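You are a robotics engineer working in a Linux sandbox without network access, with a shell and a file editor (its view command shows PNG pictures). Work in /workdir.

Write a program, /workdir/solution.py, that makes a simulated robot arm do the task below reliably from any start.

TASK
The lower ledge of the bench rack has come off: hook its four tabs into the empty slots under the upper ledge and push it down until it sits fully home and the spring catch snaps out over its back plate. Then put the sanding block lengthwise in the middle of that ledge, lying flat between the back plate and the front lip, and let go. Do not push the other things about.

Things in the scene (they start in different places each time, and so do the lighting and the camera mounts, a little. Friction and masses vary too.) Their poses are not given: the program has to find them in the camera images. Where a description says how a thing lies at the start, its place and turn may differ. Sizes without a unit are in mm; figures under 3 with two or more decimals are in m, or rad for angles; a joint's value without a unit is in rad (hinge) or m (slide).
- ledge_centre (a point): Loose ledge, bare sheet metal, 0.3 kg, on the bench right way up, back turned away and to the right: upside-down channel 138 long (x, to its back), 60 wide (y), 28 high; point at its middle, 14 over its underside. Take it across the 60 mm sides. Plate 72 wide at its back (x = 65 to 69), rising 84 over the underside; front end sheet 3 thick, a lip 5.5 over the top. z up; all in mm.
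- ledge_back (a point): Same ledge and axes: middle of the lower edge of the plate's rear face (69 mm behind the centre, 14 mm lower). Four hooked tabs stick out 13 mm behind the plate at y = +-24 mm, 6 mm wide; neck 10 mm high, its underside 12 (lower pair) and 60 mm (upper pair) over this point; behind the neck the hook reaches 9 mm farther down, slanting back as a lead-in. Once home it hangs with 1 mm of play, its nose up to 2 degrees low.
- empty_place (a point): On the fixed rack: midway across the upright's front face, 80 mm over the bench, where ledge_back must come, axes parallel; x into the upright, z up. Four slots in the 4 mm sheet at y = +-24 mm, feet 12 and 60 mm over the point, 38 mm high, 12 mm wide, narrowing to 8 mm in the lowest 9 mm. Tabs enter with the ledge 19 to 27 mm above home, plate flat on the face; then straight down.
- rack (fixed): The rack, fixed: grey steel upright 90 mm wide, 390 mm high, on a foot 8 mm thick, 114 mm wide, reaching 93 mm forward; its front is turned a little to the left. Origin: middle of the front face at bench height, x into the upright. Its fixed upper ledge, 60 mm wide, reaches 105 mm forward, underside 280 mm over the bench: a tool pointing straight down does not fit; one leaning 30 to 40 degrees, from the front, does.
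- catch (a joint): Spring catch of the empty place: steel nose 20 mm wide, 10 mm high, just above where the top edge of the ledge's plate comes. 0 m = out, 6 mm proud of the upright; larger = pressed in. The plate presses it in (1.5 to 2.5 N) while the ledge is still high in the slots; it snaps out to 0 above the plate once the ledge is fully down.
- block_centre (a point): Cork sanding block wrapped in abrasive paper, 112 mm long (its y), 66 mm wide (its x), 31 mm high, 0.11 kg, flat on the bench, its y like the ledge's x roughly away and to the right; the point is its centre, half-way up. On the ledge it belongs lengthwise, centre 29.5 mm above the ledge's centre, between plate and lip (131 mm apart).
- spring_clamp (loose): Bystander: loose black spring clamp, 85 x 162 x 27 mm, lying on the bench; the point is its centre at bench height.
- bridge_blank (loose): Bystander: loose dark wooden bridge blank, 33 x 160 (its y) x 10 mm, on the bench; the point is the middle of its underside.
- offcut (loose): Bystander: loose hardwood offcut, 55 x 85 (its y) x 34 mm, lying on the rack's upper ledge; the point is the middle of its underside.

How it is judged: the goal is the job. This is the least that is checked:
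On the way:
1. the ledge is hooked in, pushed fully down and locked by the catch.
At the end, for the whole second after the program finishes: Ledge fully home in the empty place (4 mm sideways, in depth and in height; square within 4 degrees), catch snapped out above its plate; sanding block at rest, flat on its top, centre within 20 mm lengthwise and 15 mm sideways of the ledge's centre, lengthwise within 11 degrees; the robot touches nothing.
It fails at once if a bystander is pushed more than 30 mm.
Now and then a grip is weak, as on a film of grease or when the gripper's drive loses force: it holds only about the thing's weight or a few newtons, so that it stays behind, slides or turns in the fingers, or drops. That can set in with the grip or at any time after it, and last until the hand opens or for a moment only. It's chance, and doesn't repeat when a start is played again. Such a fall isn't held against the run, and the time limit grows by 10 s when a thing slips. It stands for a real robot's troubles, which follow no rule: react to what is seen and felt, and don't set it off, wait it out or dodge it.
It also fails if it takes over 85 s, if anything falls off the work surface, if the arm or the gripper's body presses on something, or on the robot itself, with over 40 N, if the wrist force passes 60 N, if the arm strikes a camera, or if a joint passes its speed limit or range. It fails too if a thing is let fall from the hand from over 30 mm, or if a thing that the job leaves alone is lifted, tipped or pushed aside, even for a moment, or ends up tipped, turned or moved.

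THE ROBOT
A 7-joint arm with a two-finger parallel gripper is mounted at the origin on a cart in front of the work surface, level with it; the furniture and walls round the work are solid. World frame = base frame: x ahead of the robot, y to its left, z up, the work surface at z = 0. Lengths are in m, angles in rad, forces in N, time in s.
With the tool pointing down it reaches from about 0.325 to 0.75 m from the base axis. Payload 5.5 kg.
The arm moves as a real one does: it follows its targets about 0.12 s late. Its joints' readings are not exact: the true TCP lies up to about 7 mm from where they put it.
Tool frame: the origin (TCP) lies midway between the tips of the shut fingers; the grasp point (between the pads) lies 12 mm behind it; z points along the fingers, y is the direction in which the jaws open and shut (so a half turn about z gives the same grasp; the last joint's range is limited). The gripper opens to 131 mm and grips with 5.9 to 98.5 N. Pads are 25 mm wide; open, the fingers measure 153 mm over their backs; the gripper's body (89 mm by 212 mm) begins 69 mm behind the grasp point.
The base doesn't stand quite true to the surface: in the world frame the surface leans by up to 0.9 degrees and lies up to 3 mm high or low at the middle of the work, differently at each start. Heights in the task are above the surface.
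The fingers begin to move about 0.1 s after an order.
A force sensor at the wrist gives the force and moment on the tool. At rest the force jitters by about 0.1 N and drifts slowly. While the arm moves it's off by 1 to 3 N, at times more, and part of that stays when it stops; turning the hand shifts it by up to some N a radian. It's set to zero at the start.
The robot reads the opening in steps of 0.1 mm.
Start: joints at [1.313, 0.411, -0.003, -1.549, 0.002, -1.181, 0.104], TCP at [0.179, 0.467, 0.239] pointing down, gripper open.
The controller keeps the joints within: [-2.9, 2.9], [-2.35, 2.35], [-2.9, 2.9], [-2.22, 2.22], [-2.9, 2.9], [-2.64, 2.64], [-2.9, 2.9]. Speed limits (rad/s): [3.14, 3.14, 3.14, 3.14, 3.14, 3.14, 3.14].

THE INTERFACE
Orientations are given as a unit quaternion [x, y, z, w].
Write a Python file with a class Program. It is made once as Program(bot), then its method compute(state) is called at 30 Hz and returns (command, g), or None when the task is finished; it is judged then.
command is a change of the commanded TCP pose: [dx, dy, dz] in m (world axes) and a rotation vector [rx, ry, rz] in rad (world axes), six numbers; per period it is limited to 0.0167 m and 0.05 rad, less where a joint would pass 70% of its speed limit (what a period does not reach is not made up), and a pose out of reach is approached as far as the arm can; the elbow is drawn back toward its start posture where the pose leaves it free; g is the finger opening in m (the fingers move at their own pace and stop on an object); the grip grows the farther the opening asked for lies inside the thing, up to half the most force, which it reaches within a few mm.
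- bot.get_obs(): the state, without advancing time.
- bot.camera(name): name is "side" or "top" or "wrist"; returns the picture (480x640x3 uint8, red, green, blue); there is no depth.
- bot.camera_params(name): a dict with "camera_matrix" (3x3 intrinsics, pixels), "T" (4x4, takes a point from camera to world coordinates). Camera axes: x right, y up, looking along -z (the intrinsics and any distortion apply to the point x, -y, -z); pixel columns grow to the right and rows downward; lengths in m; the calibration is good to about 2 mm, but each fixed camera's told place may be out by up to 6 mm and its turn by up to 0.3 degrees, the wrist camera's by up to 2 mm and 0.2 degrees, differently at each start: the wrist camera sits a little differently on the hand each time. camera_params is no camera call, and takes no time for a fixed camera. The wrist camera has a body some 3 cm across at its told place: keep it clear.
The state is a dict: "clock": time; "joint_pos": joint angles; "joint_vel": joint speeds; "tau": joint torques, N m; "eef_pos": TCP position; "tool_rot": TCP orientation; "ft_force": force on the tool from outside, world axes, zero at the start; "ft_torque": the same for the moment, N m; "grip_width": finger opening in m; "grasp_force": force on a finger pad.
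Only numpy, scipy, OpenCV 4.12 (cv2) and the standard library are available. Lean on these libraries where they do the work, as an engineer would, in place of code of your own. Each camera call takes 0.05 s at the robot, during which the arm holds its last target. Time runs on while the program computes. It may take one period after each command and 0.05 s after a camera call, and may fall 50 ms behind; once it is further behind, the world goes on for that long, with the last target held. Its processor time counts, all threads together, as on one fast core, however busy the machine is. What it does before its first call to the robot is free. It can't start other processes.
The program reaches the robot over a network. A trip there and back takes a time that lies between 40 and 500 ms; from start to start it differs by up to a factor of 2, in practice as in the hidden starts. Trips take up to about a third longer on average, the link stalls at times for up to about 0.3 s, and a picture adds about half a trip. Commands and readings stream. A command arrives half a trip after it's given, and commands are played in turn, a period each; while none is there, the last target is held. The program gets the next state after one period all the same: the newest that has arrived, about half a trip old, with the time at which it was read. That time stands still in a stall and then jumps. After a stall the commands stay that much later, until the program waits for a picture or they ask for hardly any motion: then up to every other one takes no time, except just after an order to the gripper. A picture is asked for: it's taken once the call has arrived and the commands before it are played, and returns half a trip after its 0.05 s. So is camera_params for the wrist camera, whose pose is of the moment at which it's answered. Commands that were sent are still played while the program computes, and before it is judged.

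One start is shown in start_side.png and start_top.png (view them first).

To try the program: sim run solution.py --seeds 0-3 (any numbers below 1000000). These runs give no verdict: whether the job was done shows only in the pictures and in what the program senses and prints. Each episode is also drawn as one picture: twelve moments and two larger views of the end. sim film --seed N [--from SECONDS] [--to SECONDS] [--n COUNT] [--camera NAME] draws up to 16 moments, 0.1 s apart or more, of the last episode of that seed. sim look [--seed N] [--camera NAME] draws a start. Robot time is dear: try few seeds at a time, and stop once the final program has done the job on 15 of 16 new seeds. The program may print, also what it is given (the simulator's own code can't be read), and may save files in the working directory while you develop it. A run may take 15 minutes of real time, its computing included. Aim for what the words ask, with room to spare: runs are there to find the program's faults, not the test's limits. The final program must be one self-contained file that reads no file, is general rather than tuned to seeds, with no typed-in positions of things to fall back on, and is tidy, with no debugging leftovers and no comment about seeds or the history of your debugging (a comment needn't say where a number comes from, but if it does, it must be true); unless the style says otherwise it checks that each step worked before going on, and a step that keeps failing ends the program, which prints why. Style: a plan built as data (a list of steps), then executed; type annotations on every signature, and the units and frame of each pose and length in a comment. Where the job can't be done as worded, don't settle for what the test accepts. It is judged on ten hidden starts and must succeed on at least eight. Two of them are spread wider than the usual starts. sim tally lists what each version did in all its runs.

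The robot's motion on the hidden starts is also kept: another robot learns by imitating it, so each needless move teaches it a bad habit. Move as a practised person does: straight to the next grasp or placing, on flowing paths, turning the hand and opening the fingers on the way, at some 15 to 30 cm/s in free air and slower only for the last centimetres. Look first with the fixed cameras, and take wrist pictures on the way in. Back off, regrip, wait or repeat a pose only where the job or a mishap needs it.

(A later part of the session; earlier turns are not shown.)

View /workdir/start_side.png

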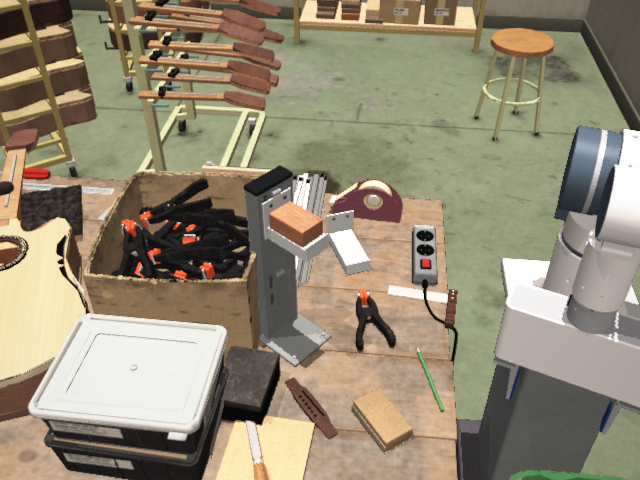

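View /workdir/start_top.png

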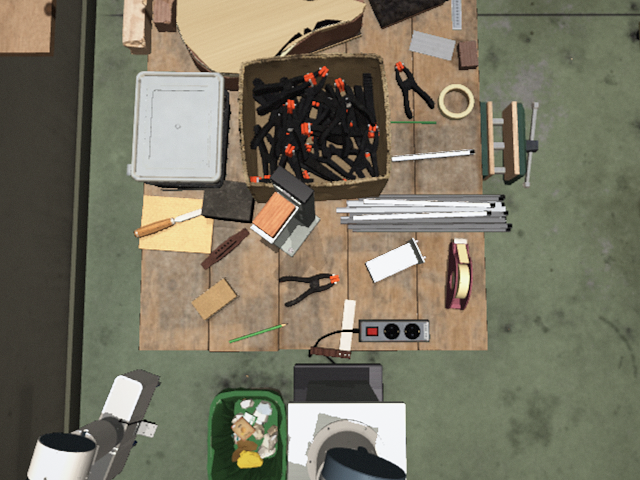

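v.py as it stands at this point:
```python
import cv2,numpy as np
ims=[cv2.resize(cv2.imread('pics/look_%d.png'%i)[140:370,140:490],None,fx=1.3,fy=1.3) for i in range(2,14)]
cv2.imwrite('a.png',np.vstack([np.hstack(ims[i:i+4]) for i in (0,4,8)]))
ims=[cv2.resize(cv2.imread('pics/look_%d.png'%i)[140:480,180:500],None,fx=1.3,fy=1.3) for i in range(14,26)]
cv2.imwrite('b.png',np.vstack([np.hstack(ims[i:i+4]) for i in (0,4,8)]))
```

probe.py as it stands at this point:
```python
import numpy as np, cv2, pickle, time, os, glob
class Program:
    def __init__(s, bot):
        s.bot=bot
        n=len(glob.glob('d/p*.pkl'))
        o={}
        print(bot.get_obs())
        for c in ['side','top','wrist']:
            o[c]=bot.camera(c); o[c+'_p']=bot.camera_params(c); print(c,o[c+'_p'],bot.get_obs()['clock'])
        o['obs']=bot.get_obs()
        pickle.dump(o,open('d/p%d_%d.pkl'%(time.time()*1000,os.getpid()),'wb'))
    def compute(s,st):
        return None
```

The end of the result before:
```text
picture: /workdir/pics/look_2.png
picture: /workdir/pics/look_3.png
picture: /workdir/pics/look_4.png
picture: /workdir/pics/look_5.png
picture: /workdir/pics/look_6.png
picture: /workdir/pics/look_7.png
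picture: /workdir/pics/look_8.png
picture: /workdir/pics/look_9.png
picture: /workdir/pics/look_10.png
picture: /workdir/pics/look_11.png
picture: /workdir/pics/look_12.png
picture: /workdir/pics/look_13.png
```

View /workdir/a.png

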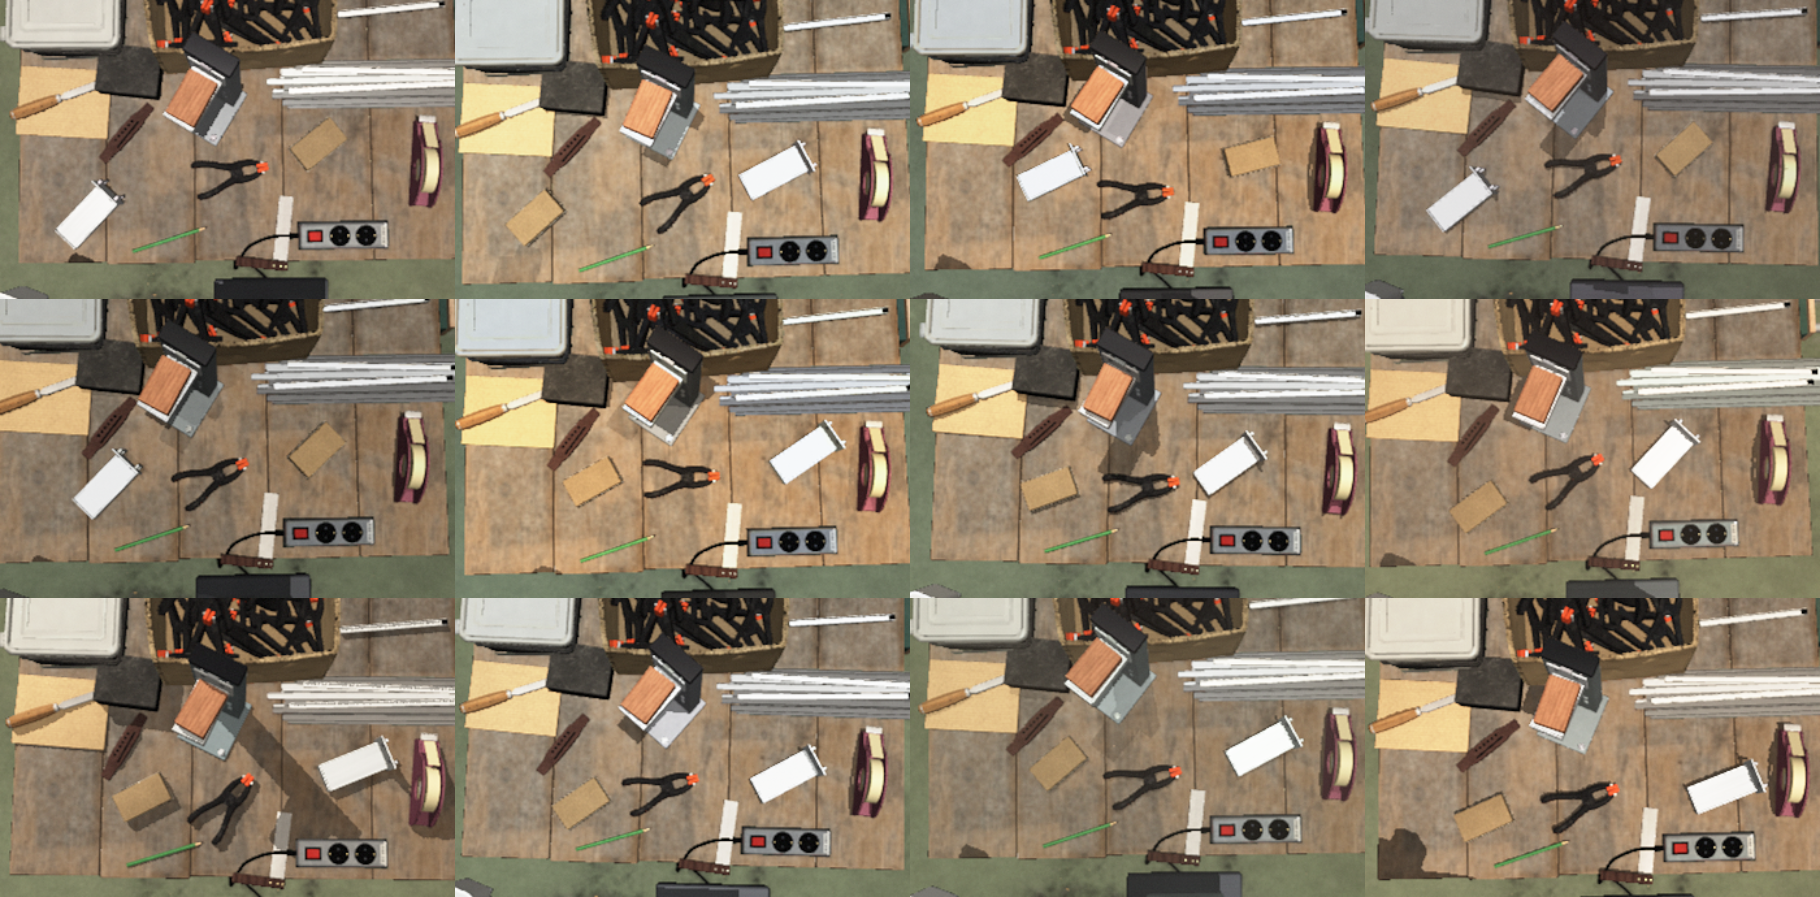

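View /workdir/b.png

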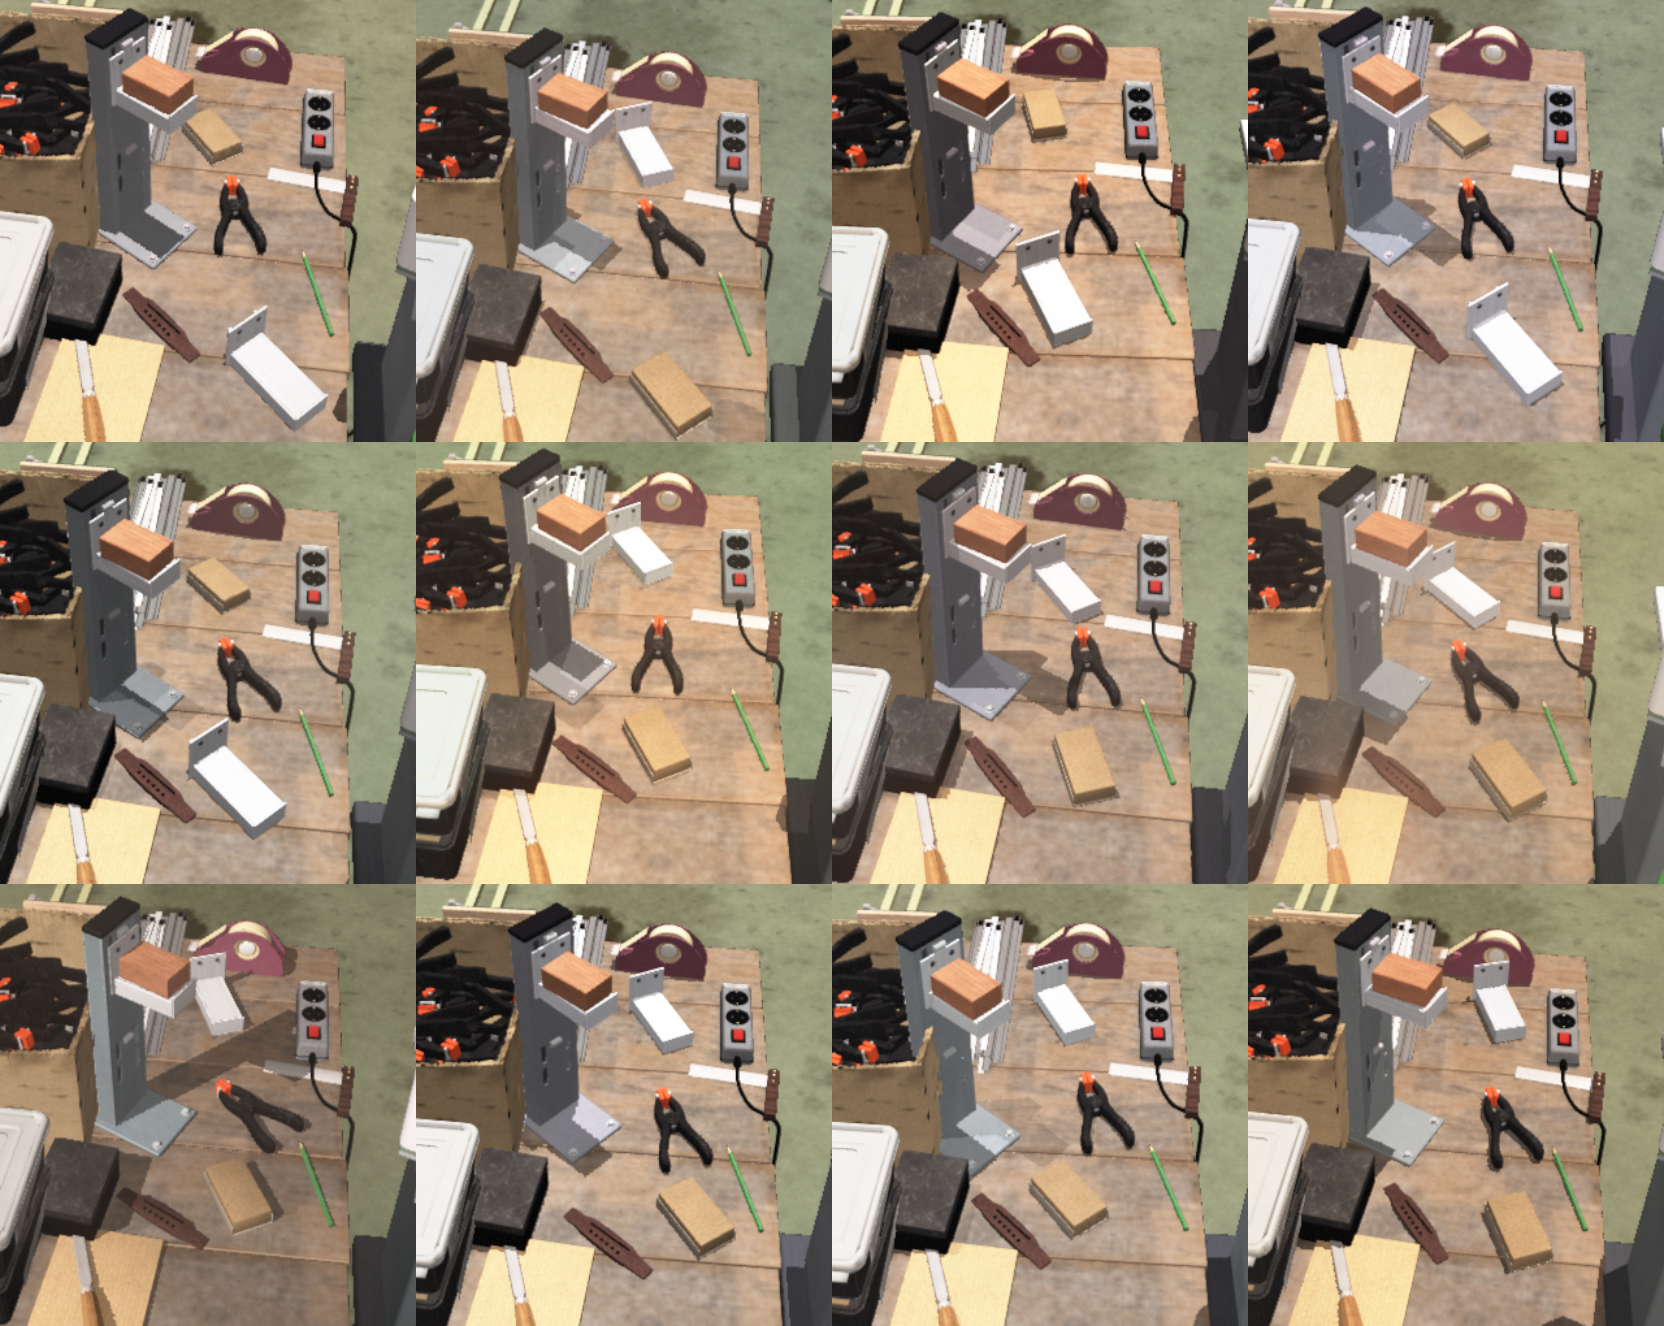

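```bash
cd /workdir; sed -i 's/print(bot.get_obs())/pass/; s/; print(c,o.*$//' probe.py; sim run probe.py --seeds 2-11 | grep seed; cat > v.py <<'E'
import pickle,glob,cv2,numpy as np
from scipy.spatial.transform import Rotation as R
np.set_printoptions(precision=4,suppress=True,linewidth=200)
for f in sorted(glob.glob('d/p*.pkl')):
    o=pickle.load(open(f,'rb')); s=o['obs']
    E=np.eye(4);E[:3,:3]=R.from_quat(s['tool_rot']).as_matrix();E[:3,3]=s['eef_pos']
    M=np.linalg.inv(E)@o['wrist_p']['T']
    print(M[:3,3],R.from_matrix(M[:3,:3]).as_euler('xyz',degrees=True),s['clock'],s['eef_pos'],s['joint_pos'],o['wrist_p']['camera_matrix'][0,0])
o=pickle.load(open(sorted(glob.glob('d/p*.pkl'))[0],'rb'))
def bp(c,u,v,z):
    K,T=o[c+'_p']['camera_matrix'],o[c+'_p']['T']
    d=T[:3,:3]@np.array([(u-K[0,2])/K[0,0],-(v-K[1,2])/K[1,1],-1]);return T[:3,3]+d*(z-T[2,3])/d[2]
for n,u,v,z in [('cap',458,38,.39),('cap',418,95,.39),('cap',597,168,.39),('cap',620,100,.39),('ul',372,330,.313),('ul',487,380,.313),('foot',570,425,.008),('foot',655,230,.008),('ledge',855,475,.03),('ledge',912,545,.03),('blk',218,605,.031),('blk',367,510,.031),('blk',420,592,.031),('ps',872,708,.04),('ps',1180,795,.04),('edge',0,855,0),('edge',1260,835,0)]:
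    print(n,bp('top',170+(u+.5)/4.5-.5,150+(v+.5)/4.5-.5,z))
E
python3 v.py
```

```text
seed 2: ran (2.24 s)
seed 3: ran (2.28 s)
seed 4: ran (2.09 s)
seed 5: ran (2.11 s)
seed 6: ran (2.07 s)
seed 7: ran (2.12 s)
seed 8: ran (2.18 s)
seed 9: ran (2.14 s)
seed 10: ran (2.11 s)
seed 11: ran (2.02 s)
[ 0.0745  0.0007 -0.1822] [165.5659   0.0184  89.9668] 0.825 [0.1768 0.464  0.2362] [ 1.3128  0.4114 -0.0021 -1.5559  0.0028 -1.1811  0.1039] 353.84918838748393
[ 0.0745  0.0007 -0.1822] [165.568    0.0185  89.9669] 0.975 [0.1778 0.4673 0.2383] [ 1.3126  0.4114 -0.0022 -1.5491  0.0027 -1.1811  0.1039] 353.84918838748393
[ 0.0745  0.0007 -0.1822] [165.5671   0.0179  89.9661] 0.8667 [0.1768 0.4632 0.2329] [ 1.3125  0.4182 -0.0022 -1.5558  0.0027 -1.1811  0.1039] 353.84918838748393
[ 0.0745  0.0007 -0.1822] [165.5672   0.0191  89.9681] 0.9 [0.1769 0.4631 0.2329] [ 1.3124  0.4181 -0.0022 -1.5558  0.0027 -1.1811  0.1039] 353.84918838748393
[ 0.0744  0.0007 -0.1822] [165.5666   0.0188  89.9681] 0.75 [0.1769 0.464  0.2362] [ 1.3126  0.4114 -0.0021 -1.5558  0.0027 -1.1811  0.1039] 353.84918838748393
[ 0.0744  0.0007 -0.1822] [165.5662   0.0181  89.9683] 0.7333 [0.1767 0.4632 0.2329] [ 1.3127  0.418  -0.0021 -1.5558  0.0027 -1.1811  0.1039] 353.84918838748393
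[ 0.0744  0.0007 -0.1822] [165.5656   0.019   89.9672] 0.7167 [0.1767 0.4632 0.2329] [ 1.3127  0.4181 -0.0021 -1.5558  0.0027 -1.1811  0.1039] 353.84918838748393
[ 0.0745  0.0007 -0.1822] [165.5663   0.0176  89.9663] 0.8167 [0.1776 0.4665 0.235 ] [ 1.3127  0.4181 -0.0022 -1.5492  0.0027 -1.1811  0.1039] 353.84918838748393
[ 0.0744  0.0007 -0.1822] [165.5666   0.0192  89.9678] 0.7583 [0.177  0.464  0.2362] [ 1.3125  0.4114 -0.0022 -1.5558  0.0027 -1.1811  0.1039] 353.84918838748393
[ 0.0744  0.0007 -0.1822] [165.5656   0.0181  89.9683] 0.7833 [0.1769 0.464  0.2362] [ 1.3127  0.4114 -0.0022 -1.5559  0.0027 -1.1811  0.1039] 353.84918838748393
[ 0.0745  0.0007 -0.1822] [165.5666   0.0183  89.9681] 0.75 [0.1769 0.464  0.2362] [ 1.3127  0.4114 -0.0021 -1.5559  0.0027 -1.1811  0.1039] 353.84918838748393
[ 0.0745  0.0007 -0.1822] [165.5666   0.0173  89.9664] 0.675 [0.177  0.4639 0.2362] [ 1.3125  0.4114 -0.0023 -1.5559  0.0027 -1.1811  0.1039] 353.84918838748393
cap [0.7028 0.1844 0.39  ]
cap [0.6765 0.2033 0.39  ]
cap [0.6409 0.1211 0.39  ]
cap [0.6724 0.11   0.39  ]
ul [0.576  0.2355 0.313 ]
ul [0.5503 0.1793 0.313 ]
foot [0.5473 0.1525 0.008 ]
foot [0.6674 0.0978 0.008 ]
ledge [ 0.5122 -0.0209  0.03  ]
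ledge [ 0.4691 -0.0545  0.03  ]
blk [0.4409 0.366  0.031 ]
blk [0.4966 0.2753 0.031 ]
blk [0.4464 0.2438 0.031 ]
ps [ 0.3718 -0.0271  0.04  ]
ps [ 0.3165 -0.2101  0.04  ]
edge [0.2903 0.5068 0.    ]
edge [ 0.2875 -0.2666  0.    ]
```

```bash
cd /workdir; cat > vis.py <<'E'
from __future__ import annotations

from dataclasses import dataclass, field
from functools import partial
from typing import Any, Callable, Generator, Optional, Sequence

import cv2
import numpy as np
from scipy.spatial.transform import Rotation

cv2.setNumThreads(1)

Array = np.ndarray
MM = 1e-3
DEG = np.pi / 180


def pose(xyz: Sequence[float] = (0, 0, 0), yaw: float = 0, pitch: float = 0, roll: float = 0) -> Array:
    out = np.eye(4)
    out[:3, :3] = Rotation.from_euler("ZYX", [yaw, pitch, roll]).as_matrix()
    out[:3, 3] = xyz
    return out


def angles(frame: Array) -> Array:
    return Rotation.from_matrix(frame[:3, :3]).as_euler("ZYX")


def inv(frame: Array) -> Array:
    return np.linalg.inv(frame)


def apply(frame: Array, points: Array) -> Array:
    return points @ frame[:3, :3].T + frame[:3, 3]


def twist(step: Array) -> Array:
    out = np.eye(4)
    out[:3, :3] = cv2.Rodrigues(step[3:])[0]
    out[:3, 3] = step[:3]
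    return out


def untwist(frame: Array) -> Array:
    return np.r_[frame[:3, 3], cv2.Rodrigues(frame[:3, :3])[0].ravel()]


class Shape:
    def __init__(self, boxes: Sequence[Sequence[float]], marks: Sequence[Sequence[float]] = (),
                 spacing: float = 3) -> None:
        self.boxes = np.array(boxes, float).reshape(-1, 3, 2) * MM
        rows = []
        for box in self.boxes:
            for axis in range(3):
                j, k = (axis + 1) % 3, (axis + 2) % 3
                for a, b in np.ndindex(2, 2):
                    ends = np.zeros((2, 3))
                    ends[:, axis], ends[:, j], ends[:, k] = box[axis], box[j, a], box[k, b]
                    points = self._along(ends, spacing * MM)
                    corners = np.zeros((4, 3))
                    corners[:, [j, k]] = np.array([[1, 1], [1, -1], [-1, 1], [-1, -1]]) * 0.2 * MM
                    solid = np.array([self.contains(points + c) for c in corners]).T
                    real = solid.sum(1) % 2 == 1
                    rows.append((points[real], np.eye(3)[axis], -(solid[real] @ corners)))
        for mark in marks:
            ends = np.reshape(mark, (2, 3)) * MM
            points = self._along(ends, spacing * MM / 2)
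            rows.append((points, (ends[1] - ends[0]) / np.linalg.norm(ends[1] - ends[0]),
                         np.tile([-0.2 * MM, 0, 0], (len(points), 1))))
        self.points = np.vstack([p for p, _, _ in rows])
        self.along = np.vstack([np.tile(d, (len(p), 1)) for p, d, _ in rows])
        self.outside = self.points + np.vstack([o for _, _, o in rows])
        self.edge = np.concatenate([np.full(len(p), i) for i, (p, _, _) in enumerate(rows)])

    @staticmethod
    def _along(ends: Array, spacing: float) -> Array:
        count = int(np.linalg.norm(ends[1] - ends[0]) / spacing)
        return np.linspace(ends[0], ends[1], count + 2)[1:-1] if count > 1 else np.zeros((0, 3))

    def contains(self, points: Array) -> Array:
        p = points[:, None]
        return ((p > self.boxes[..., 0]) & (p < self.boxes[..., 1])).all(2).any(1)

    def hides(self, points: Array, eye: Array) -> Array:
        scale = 1 / (eye - points + 1e-12).T[:, None]
        a = (self.boxes[..., 0].T[..., None] - points.T[:, None]) * scale
        b = (self.boxes[..., 1].T[..., None] - points.T[:, None]) * scale
        enter, leave = np.minimum(a, b).max(0), np.maximum(a, b).min(0)
        return (np.maximum(enter, 0) < np.minimum(leave, 1)).any(0)


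def both_sides(*rows):
    return [r for x0, x1, y0, y1, z0, z1 in rows for r in ((x0, x1, y0, y1, z0, z1), (x0, x1, -y1, -y0, z0, z1))]

LEDGE = Shape([(-69, 65, -30, 30, -14, 14), (65, 69, -36, 36, -14, 70), (-69, -66, -30, 30, 14, 19.5)]
              + both_sides(*[(69, 82, 21, 27, z, z + 10) for z in (-2, 46)]))
BLOCK = Shape([(-56, 56, -33, 33, -15.5, 15.5)])
RACK = Shape([(0, 35, -45, 45, 8, 390), (-93, 40, -57, 57, 0, 8), (-105, -4, -30, 30, 280, 308),
              (-105, -102, -30, 30, 308, 313.5), (-4, 0, -36, 36, 280, 364)], spacing=4)
OFFCUT = Shape([(-97, -12, -27.5, 27.5, 308, 342)])


@dataclass
class View:
    image: Array
    matrix: Array
    frame: Array
    last_row: int
    slack: float

    def project(self, points: Array) -> Array:
        local = apply(inv(self.frame), points)
        return local[:, :2] / np.maximum(local[:, 2:], 0.01) * self.matrix[0, 0] + self.matrix[:2, 2]


def make_view(picture, matrix, told, last_row=476, slack=4*MM):
    image = cv2.GaussianBlur(np.log(picture.astype(np.float32) + 25), (0, 0), 0.6)
    return View(image, matrix, told @ np.diag([1., -1, -1, 1]), last_row, slack)


Scenery = Sequence[tuple[Shape, Array]]


@dataclass
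class Fit:
    frame: Array
    support: float
    count: int


def visible(shape: Shape, frame: Array, view: View, scenery: Scenery) -> Array:
    pixels = view.project(apply(frame, shape.points))
    index = np.flatnonzero(((pixels > 4) & (pixels < [635, view.last_row])).all(1))
    for other, place in [(shape, frame), *scenery]:
        back = inv(place)
        index = index[~other.hides(apply(back @ frame, shape.outside[index]), apply(back, view.frame[:3, 3]))]
    return index


def find_edges(shape, frame, view, index, shift, reach):
    to_camera = inv(view.frame) @ frame
    points = apply(to_camera, shape.points[index])
    along = shape.along[index] @ to_camera[:3, :3].T
    focal = view.matrix[0, 0]
    flat = points[:, :2] / points[:, 2:]
    tangent = along[:, :2] - flat * along[:, 2:]
    normal = tangent[:, ::-1] * [-1, 1] / (np.linalg.norm(tangent, axis=1, keepdims=True) + 1e-9)
    pixels = flat * focal + view.matrix[:2, 2] + shift
    offsets = np.arange(-reach - 1, reach + 1.01, 0.5)
    grid = (pixels[:, None] + normal[:, None] * offsets[:, None]).astype(np.float32)
    profile = cv2.remap(view.image, grid, None, cv2.INTER_LINEAR, borderMode=cv2.BORDER_REPLICATE)
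    slope = profile[:, 2:] - profile[:, :-2]
    total, number = slope.copy(), np.ones(len(index))
    edge = shape.edge[index]
    for k in (1, 2):
        same = (edge[k:] == edge[:-k])
        total[k:] += slope[:-k] * same[:, None, None]
        total[:-k] += slope[k:] * same[:, None, None]
        number[k:] += same
        number[:-k] += same
    total /= number[:, None, None]
    grey = total.mean(2)
    strength = np.sqrt(grey ** 2 + 4 * ((total - grey[..., None]) ** 2).mean(2))
    left, mid, right = strength[:, :-2], strength[:, 1:-1], strength[:, 2:]
    offsets = offsets[2:-2]
    merit = ((mid >= left) & (mid > right)) * mid / (mid + 0.05) * np.exp(-(offsets / reach) ** 2)
    rows, best = np.arange(len(index)), merit.argmax(1)
    left, mid, right = left[rows, best], mid[rows, best], right[rows, best]
    miss = offsets[best] + np.clip(0.25 * (left - right) / (left - 2 * mid + right - 1e-9), -0.25, 0.25)
    weight = (merit[rows, best] > 0) * mid ** 2 / (mid ** 2 + 0.03 ** 2)
    by_move = (np.c_[normal, -(normal * flat).sum(1)] * focal / points[:, 2:]) @ to_camera[:3, :3]
    return miss, weight, np.c_[by_move, np.cross(shape.points[index], by_move)], normal


def fit(shape, guess, spread, views, scenery=(), reaches=(8, 6, 4, 3, 2, 2)):
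    frame, shifts = guess, np.zeros((len(views), 2))
    prior = 1 / np.r_[spread, np.repeat([v.slack for v in views], 2)] ** 2
    support, count = 0.0, 0
    for turn, reach in enumerate(reaches):
        if turn % 3 == 0:
            seen = [visible(shape, frame, view, scenery) for view in views]
        count = sum(map(len, seen))
        if count < 12:
            return Fit(guess, 0.0, count)
        parts = []
        for i, (view, index) in enumerate(zip(views, seen)):
            if len(index):
                miss, weight, by_pose, normal = find_edges(shape, frame, view, index, shifts[i], reach)
                by_shift = np.zeros((len(index), shifts.size))
                by_shift[:, 2 * i:2 * i + 2] = normal
                parts.append(np.c_[miss, weight, by_pose, by_shift])
        table = np.vstack(parts)
        miss, weight, jacobian = table[:, 0], table[:, 1], table[:, 2:]
        so_far = np.r_[untwist(inv(guess) @ frame), shifts.ravel()]
        step = np.zeros(len(prior))
        for scale in reach * np.array([1, 0.5, 0.3, 0.25]):
            w = 0.5 * weight / (1 + ((miss - jacobian @ step) / scale) ** 2) ** 2
            step = np.linalg.solve((jacobian.T * w) @ jacobian + np.diag(prior), jacobian.T @ (w * miss) - prior * so_far)
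        frame, shifts = frame @ twist(step[:6]), shifts + step[6:].reshape(-1, 2)
        support = float(np.mean(weight * np.exp(-(miss - jacobian @ step) ** 2)))
    out = Fit(frame, support, count)
    out.shifts = shifts
    return out


CELL = 4 * MM
AREA = (0.26, 0.80, -0.36, 0.56)

def rectangles(view, tint, height, size, count):
    xs, ys = np.arange(*AREA[:2], CELL), np.arange(*AREA[2:], CELL)
    ground = np.stack(np.broadcast_arrays(xs[None], ys[:, None], height), -1)
    grid = view.project(ground.reshape(-1, 3)).reshape(len(ys), len(xs), 2).astype(np.float32)
    plan = tint(cv2.remap(view.image, grid, None, cv2.INTER_LINEAR)).astype(np.float32)
    length, width = (int(s / CELL / 2) * 2 + 1 for s in size)
    side = int(np.hypot(*plan.shape))
    found = []
    for yaw in np.arange(-150, 30, 6.0):
        warp = cv2.getRotationMatrix2D((len(xs) / 2, len(ys) / 2), yaw, 1)
        warp[:, 2] += (side - len(xs)) / 2, (side - len(ys)) / 2
        turned = cv2.warpAffine(plan, warp, (side, side), borderMode=cv2.BORDER_REPLICATE)
        steps = []
        for axis, box, half in ((0, (length - 2, 3), width // 2), (1, (3, width - 2), length // 2)):
            strip = cv2.blur(turned, box)
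            steps += [np.roll(strip, s * (half - 2), axis) - np.roll(strip, s * (half + 3), axis) for s in (1, -1)]
        score = np.min(steps, 0) + np.mean(steps, 0)
        found.append(cv2.warpAffine(score, warp, plan.shape[::-1], flags=cv2.INTER_LINEAR | cv2.WARP_INVERSE_MAP))
    found = np.array(found)
    best, out = found.max(0), []
    for _ in range(count):
        row, col = np.unravel_index(best.argmax(), best.shape)
        out.append((xs[col], ys[row], (found[:, row, col].argmax() * 6 - 150) * DEG, best[row, col]))
        cv2.circle(best, (int(col), int(row)), 8, -1.0, -1)
    return out

def pale(im): return im[..., 2] - 1.0 * np.abs(im[..., 0] - im[..., 2])
def tan(im): return im[..., 1] - im[..., 2]
def orange(im): return im[..., 0] - im[..., 1]
E
cat > dbg.py <<'E'
import cv2,numpy as np
def draw(S,pic,view,items,scen=(),zoom=3,crop=None,shift=(0,0)):
    im=cv2.resize(pic[:,:,::-1],None,fx=zoom,fy=zoom,interpolation=cv2.INTER_CUBIC)
    for it in items:
        sh,fr=it[:2]; sft=it[2] if len(it)>2 else shift
        idx=S.visible(sh,fr,view,[s for s in list(scen)+[i[:2] for i in items] if s[0] is not sh])
        for p in view.project(S.apply(fr,sh.points[idx]))+sft:
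            cv2.circle(im,tuple(int(round(((c+.5)*zoom-.5)*8)) for c in p),7,(0,255,0),-1,cv2.LINE_AA,3)
    if crop: im=im[crop[2]*zoom:crop[3]*zoom,crop[0]*zoom:crop[1]*zoom]
    return im
E
cat > t1.py <<'E'
import pickle,glob,time,vis as S
from vis import *
from dbg import draw
np.set_printoptions(precision=3,suppress=True,linewidth=200)
out=[]
for f in sorted(glob.glob('d/p*.pkl')):
    o=pickle.load(open(f,'rb'))
    V=[make_view(o[c],o[c+'_p']['camera_matrix'],o[c+'_p']['T'],slack=2) for c in('top','side')]
    t=time.process_time()
    L=rectangles(V[0],pale,.028,(.131,.06),3);B=rectangles(V[0],tan,.031,(.112,.066),3);O=rectangles(V[0],orange,.342,(.085,.055),2)
    t1=time.process_time()
    sp=np.array([.01,.01,.003,.01,.01,.2])
    r=max([fit(RACK,pose((O[0][0],O[0][1],0),O[0][2])@pose((.055,0,0)),sp,V,[(OFFCUT,pose((O[0][0],O[0][1],0),O[0][2])@pose((.055,0,0)))])],key=lambda f:f.support)
    sc=[(RACK,r.frame),(OFFCUT,r.frame)]
    ls=[fit(LEDGE,pose((x,y,.014),a+k),sp,V,sc) for x,y,a,_ in L[:2] for k in (0,np.pi)]
    bs=[fit(BLOCK,pose((x,y,.0155),a),sp,V,sc) for x,y,a,_ in B]
    l=max(ls,key=lambda f:f.support);b=max(bs,key=lambda f:f.support)
    print('%.2f %.2f'%(t1-t,time.process_time()-t1),np.array(L)[:,3],np.array(B)[:,3],np.array(O)[:,3],'%.2f'%r.support,np.array([x.support for x in ls]),np.array([x.support for x in bs]))
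    print('    ',*[np.r_[x.frame[:3,3],angles(x.frame)[0]/DEG] for x in (r,l,b)],(inv(r.frame)@pose((O[0][0],O[0][1],0)))[:2,3],O[0][2]/DEG)
    out.append(np.hstack([draw(S,o['top'],V[0],[(RACK,r.frame,r.shifts[0]),(LEDGE,l.frame,l.shifts[0]),(BLOCK,b.frame,b.shifts[0])],crop=(170,450,100,420)),draw(S,o['side'],V[1],[(RACK,r.frame,r.shifts[1]),(LEDGE,l.frame,l.shifts[1]),(BLOCK,b.frame,b.shifts[1])],crop=(210,450,150,470))]))
cv2.imwrite('a.png',np.vstack([out[0],out[5]]))
E
OMP_NUM_THREADS=1 python3 t1.py
```

View /workdir/a.png

```text
0.09 0.10 [1.599 0.739 0.715] [0.315 0.21  0.163] [0.538 0.421] 0.63 [0.819 0.46  0.534 0.426] [0.307 0.581 0.326]
     [  0.657   0.163   0.001 -23.81 ] [  0.534  -0.095   0.015 -52.485] [  0.446   0.307   0.016 -59.878] [-0.055  0.004] -24.0
0.08 0.09 [2.027 0.915 0.739] [0.33  0.164 0.156] [0.508 0.382] 0.63 [0.71  0.467 0.585 0.408] [0.334 0.556 0.223]
     [  0.638   0.153  -0.001 -38.696] [  0.484   0.308   0.014 -51.075] [  0.502  -0.145   0.014 -68.198] [-0.046  0.002] -42.0
0.09 0.10 [1.943 1.019 0.8  ] [0.333 0.166 0.153] [0.492 0.388] 0.73 [0.667 0.459 0.345 0.389] [0.426 0.636 0.254]
     [  0.634   0.147  -0.002 -25.584] [  0.438   0.375   0.013 -54.255] [  0.491  -0.137   0.014 -51.561] [-0.054 -0.003] -24.0
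0.08 0.10 [1.804 0.776 0.746] [0.284 0.17  0.164] [0.482 0.435] 0.64 [0.735 0.477 0.421 0.353] [0.434 0.611 0.295]
     [  0.647   0.136   0.002 -31.851] [  0.393   0.411   0.013 -44.13 ] [  0.542  -0.087   0.015 -53.424] [-0.056 -0.007] -29.999999999999996
0.09 0.10 [1.795 0.793 0.714] [0.316 0.191 0.179] [0.429 0.414] 0.33 [0.744 0.477 0.307 0.366] [0.547 0.286 0.379]
     [  0.806   0.073   0.    -36.256] [  0.493   0.291   0.014 -65.235] [  0.658   0.188   0.016 -33.874] [-0.055  0.004] -36.0
0.09 0.11 [1.547 0.785 0.746] [0.334 0.246 0.186] [0.421 0.419] 0.30 [0.799 0.417 0.299 0.3  ] [0.529 0.566 0.277]
     [  0.812   0.075  -0.001 -54.857] [  0.507  -0.093   0.015 -64.226] [  0.427   0.407   0.016 -49.165] [-0.058  0.002] -54.0
0.09 0.10 [1.577 0.705 0.677] [0.292 0.158 0.148] [0.472 0.359] 0.63 [0.724 0.453 0.299 0.313] [0.324 0.664 0.242]
     [  0.662   0.131   0.002 -36.68 ] [  0.414   0.379   0.013 -50.004] [  0.535  -0.102   0.014 -46.743] [-0.046 -0.003] -36.0
0.09 0.10 [1.887 0.777 0.75 ] [0.296 0.199 0.196] [0.412 0.368] 0.32 [0.772 0.459 0.3   0.297] [0.481 0.674 0.326]
     [  0.823   0.072  -0.001 -58.544] [  0.526  -0.164   0.016 -57.563] [  0.482   0.283   0.016 -62.889] [-0.059 -0.005] -54.0
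0.08 0.10 [2.014 0.753 0.716] [0.354 0.172 0.161] [0.551 0.428] 0.64 [0.703 0.476 0.3   0.336] [0.335 0.631 0.208]
     [  0.66    0.16    0.004 -32.238] [  0.452   0.338   0.015 -44.502] [  0.521  -0.11    0.014 -47.473] [-0.053 -0.005] -29.999999999999996
0.08 0.09 [1.901 0.78  0.767] [0.319 0.199 0.163] [0.444 0.383] 0.66 [0.757 0.476 0.362 0.35 ] [0.282 0.603 0.348]
     [  0.659   0.148  -0.004 -28.053] [  0.508  -0.061   0.013 -53.973] [  0.454   0.319   0.014 -70.184] [-0.048 -0.003] -24.0
0.08 0.09 [1.546 0.78  0.644] [0.297 0.203 0.156] [0.464 0.389] 0.61 [0.761 0.534 0.531 0.442] [0.287 0.659 0.343]
     [  0.658   0.158  -0.    -24.823] [  0.513  -0.063   0.013 -44.717] [  0.418   0.337   0.015 -54.888] [-0.049 -0.002] -24.0
0.09 0.09 [1.638 0.916 0.858] [0.34  0.231 0.163] [0.518 0.438] 0.47 [0.645 0.418 0.42  0.385] [0.355 0.483 0.252]
     [  0.64    0.128  -0.002 -25.998] [  0.522  -0.155   0.016 -67.888] [  0.455   0.288   0.016 -63.178] [-0.055 -0.005] -29.999999999999996
```

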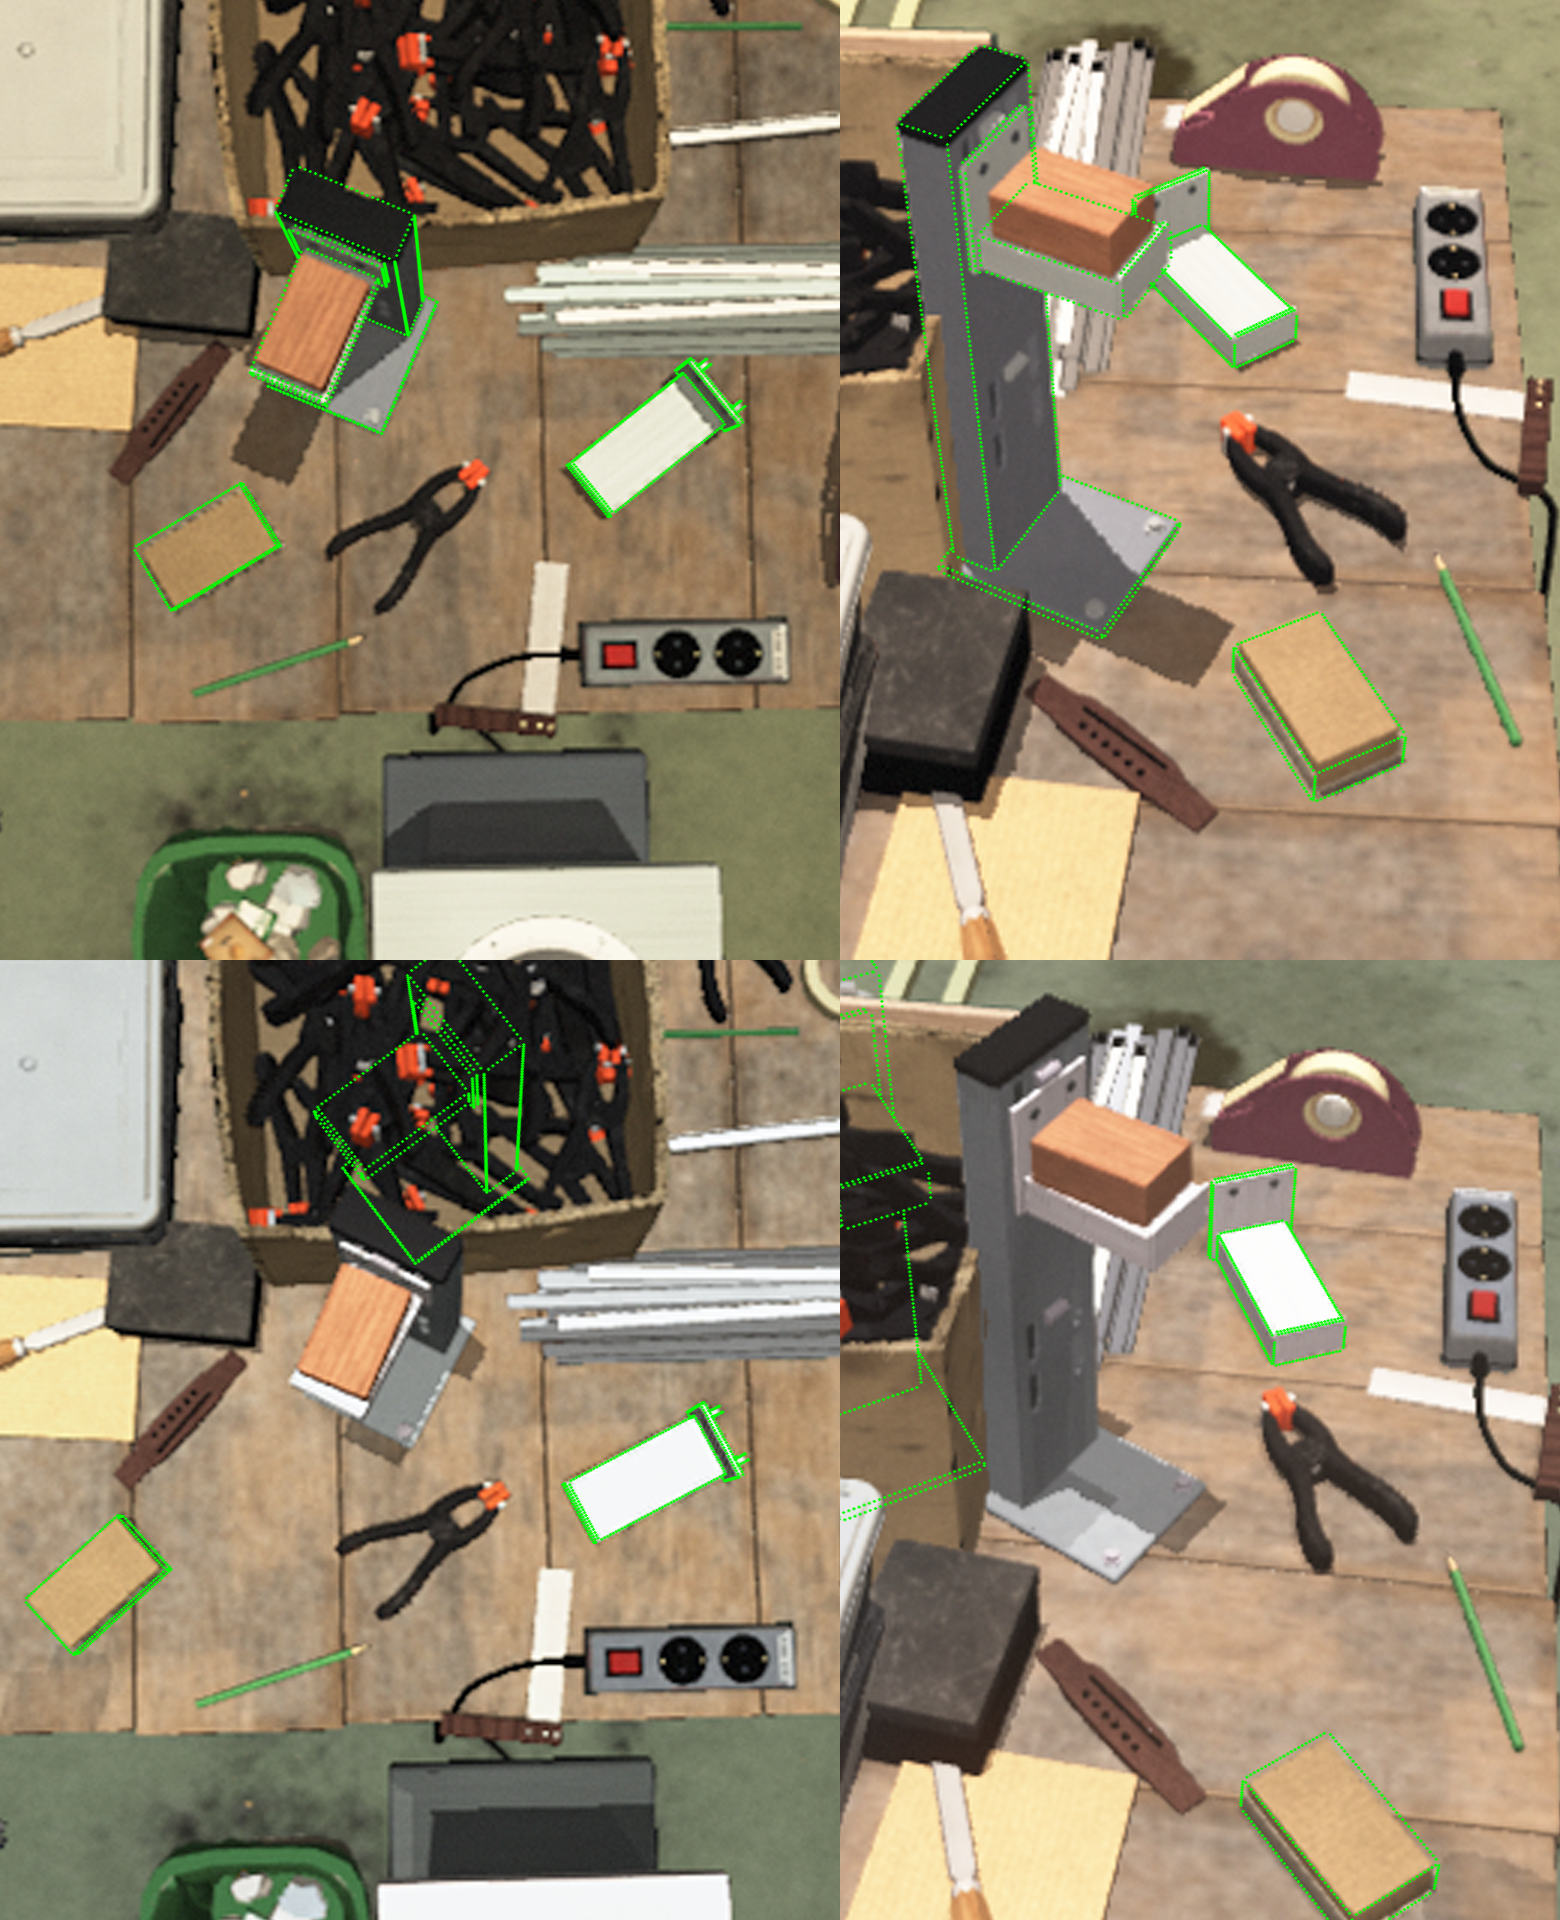

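```bash
cd /workdir; sed -i 's/(0, 35, -45, 45, 8, 390), (-93, 40,/(0, 30, -45, 45, 8, 390), (-93, 35,/' vis.py; cat > ex_body.py <<'E'

import pickle,time,os
DOWN=np.diag([1.,-1,-1,1])
def tool_pose(st):
    E=np.eye(4);E[:3,:3]=Rotation.from_quat(st['tool_rot']).as_matrix();E[:3,3]=st['eef_pos'];return E
def six(F): return np.r_[F[:3,3],angles(F@DOWN)]
def unsix(v): return pose(v[:3],*v[3:])@DOWN
class Program:
    def __init__(s,bot):
        s.bot=bot;s.log={'st':[],'pics':[]};s.g=.131;s.gen=s.run();s.cmd=None;s.name='d/e%d.pkl'%(time.time()*1000)
    def compute(s,st):
        s.st=st
        if s.cmd is None: s.cmd=tool_pose(st)
        try: F=next(s.gen)
        except StopIteration:
            pickle.dump(s.log,open(s.name,'wb'));return None
        d=np.r_[F[:3,3]-s.cmd[:3,3],cv2.Rodrigues(F[:3,:3]@s.cmd[:3,:3].T)[0].ravel()];s.cmd=F
        s.log['st'].append((st,F,s.g))
        return d,s.g
    def move(s,*legs,blend=.4):
        pts=[six(s.cmd)]+[six(F) for F,_ in legs];ts=[0]
        for a,b,(_,v) in zip(pts,pts[1:],legs):
            ts.append(ts[-1]+max(np.linalg.norm((b-a)[:3])/v,np.linalg.norm((b-a)[3:])/1.1,1e-3))
        n=int(blend*30);t=np.arange(-n,ts[-1]*30+n+1)/30;k=np.hanning(n+2)[1:-1];k/=k.sum()
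        P=np.array([np.convolve(np.interp(t,ts,c),k,'valid') for c in np.array(pts).T]).T
        for p in P: yield unsix(p)
    def wait(s,n):
        for _ in range(n): yield s.cmd
    def pic(s,c,tag):
        im=s.bot.camera(c);st=s.bot.get_obs();p=s.bot.camera_params(c)
        s.log['pics'].append(dict(tag=tag,cam=c,im=im,p=p,st=st,cmd=s.cmd,i=len(s.log['st'])))
        return make_view(im,p['camera_matrix'],p['T'],334 if c=='wrist' else 476,.5 if c=='wrist' else 2)
    def run(s):
        V=[s.pic('top','0'),s.pic('side','0')]
        sp=np.array([.01,.01,.003,.01,.01,.2])
        gs=[pose((x,y,0),a)@pose((.055,0,0)) for x,y,a,_ in rectangles(V[0],orange,.342,(.085,.055),3)]
        r=max([fit(RACK,g,sp,V,[(OFFCUT,g)]) for g in gs],key=lambda f:f.support).frame
        sc=[(RACK,r),(OFFCUT,r)]
        l=max([fit(LEDGE,pose((x,y,.014),a),sp,V,sc) for x,y,a,_ in rectangles(V[0],pale,.028,(.131,.06),2)],key=lambda f:f.support).frame
        b=max([fit(BLOCK,pose((x,y,.0155),a),sp,V,sc) for x,y,a,_ in rectangles(V[0],tan,.031,(.112,.066),3)],key=lambda f:f.support).frame
        s.log.update(r=r,l=l,b=b)
        G=pose((-.015,0,-.001),0,-38*DEG)@DOWN
        up=pose((-.02,0,.075))
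        s.g=.10
        yield from s.move((b@up@G,.25));yield from s.wait(8);s.pic('wrist','block')
        yield from s.move((pose((.47,.13,.16),-.9)@G,.25),(l@up@G,.25));yield from s.wait(8)
        w=s.pic('wrist','ledge')
        f=fit(LEDGE,l,np.array([.008,.008,.006,.015,.015,.03]),[w],reaches=(16,12,8,5,3,2,2));print(f.support,untwist(inv(l)@f.frame));l=f.frame
        s.log['l2']=l
        yield from s.move((l@pose((0,0,.02))@G,.15),(l@G,.06));yield from s.wait(5);s.pic('wrist','at')
        s.g=.04
        yield from s.wait(25);s.pic('wrist','grip')
        yield from s.move((l@pose((0,0,.09))@G,.2),(r@pose((-.069-.09,0,.117))@G,.25),(r@pose((-.069-.06,0,.117))@G,.15));yield from s.wait(8)
        s.pic('wrist','s60');s.pic('side','s60');s.pic('top','s60')
        yield from s.move((r@pose((-.069-.04,0,.117))@G,.1));yield from s.wait(8);s.pic('wrist','s40')
        yield from s.move((r@pose((-.069-.025,0,.117))@G,.1));yield from s.wait(8);s.pic('wrist','s25')
        # deliberately low: tabs meet the face, to measure the stiffness
        yield from s.move((r@pose((-.069-.025,0.010,.117))@G,.05));yield from s.wait(8)
        f0=s.st['ft_force'].copy()
        for F in s.move((r@pose((-.069-.003,0.010,.117))@G,.008)):
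            if np.linalg.norm(s.st['ft_force']-f0)>8:break
            yield F
        yield from s.wait(15);s.pic('wrist','touch')
        yield from s.move((r@pose((-.069-.06,0,.117))@G,.1));yield from s.wait(8)
E
cat vis.py ex_body.py > ex.py; sim run ex.py --seeds 1; ls pics d
```

```text
seed 1: ran (23.43 s, 0.22 s of it while the program computed)
  peaks (forces smoothed over 0.04 s; joint_speed as a share of its limit): {'wrist_N': 18.98, 'joint_speed': 0.37}
  printed:
    0.8111696542938062 [ 0.01039324 -0.0080549  -0.00233881 -0.01327398  0.00467405 -0.00256927]
seed 1 drawn, picture: /workdir/pics/film_13_1.png
1 run
d:
e1799213474212.pkl
p1799213175413_870.pkl
p1799213175474_869.pkl
p1799213327530_1206.pkl
p1799213327635_1204.pkl
p1799213328044_1207.pkl
p1799213328193_1203.pkl
p1799213332857_1235.pkl
p1799213333328_1241.pkl
p1799213333379_1237.pkl
p1799213333787_1244.pkl
p1799213337534_1267.pkl
p1799213337774_1270.pkl

pics:
film_13_1.png
look_1.png
look_10.png
look_11.png
look_12.png
look_13.png
look_14.png
look_15.png
look_16.png
look_17.png
look_18.png
look_19.png
look_2.png
look_20.png
look_21.png
look_22.png
look_23.png
look_24.png
look_25.png
look_3.png
look_4.png
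look_5.png
look_6.png
look_7.png
look_8.png
look_9.png
```

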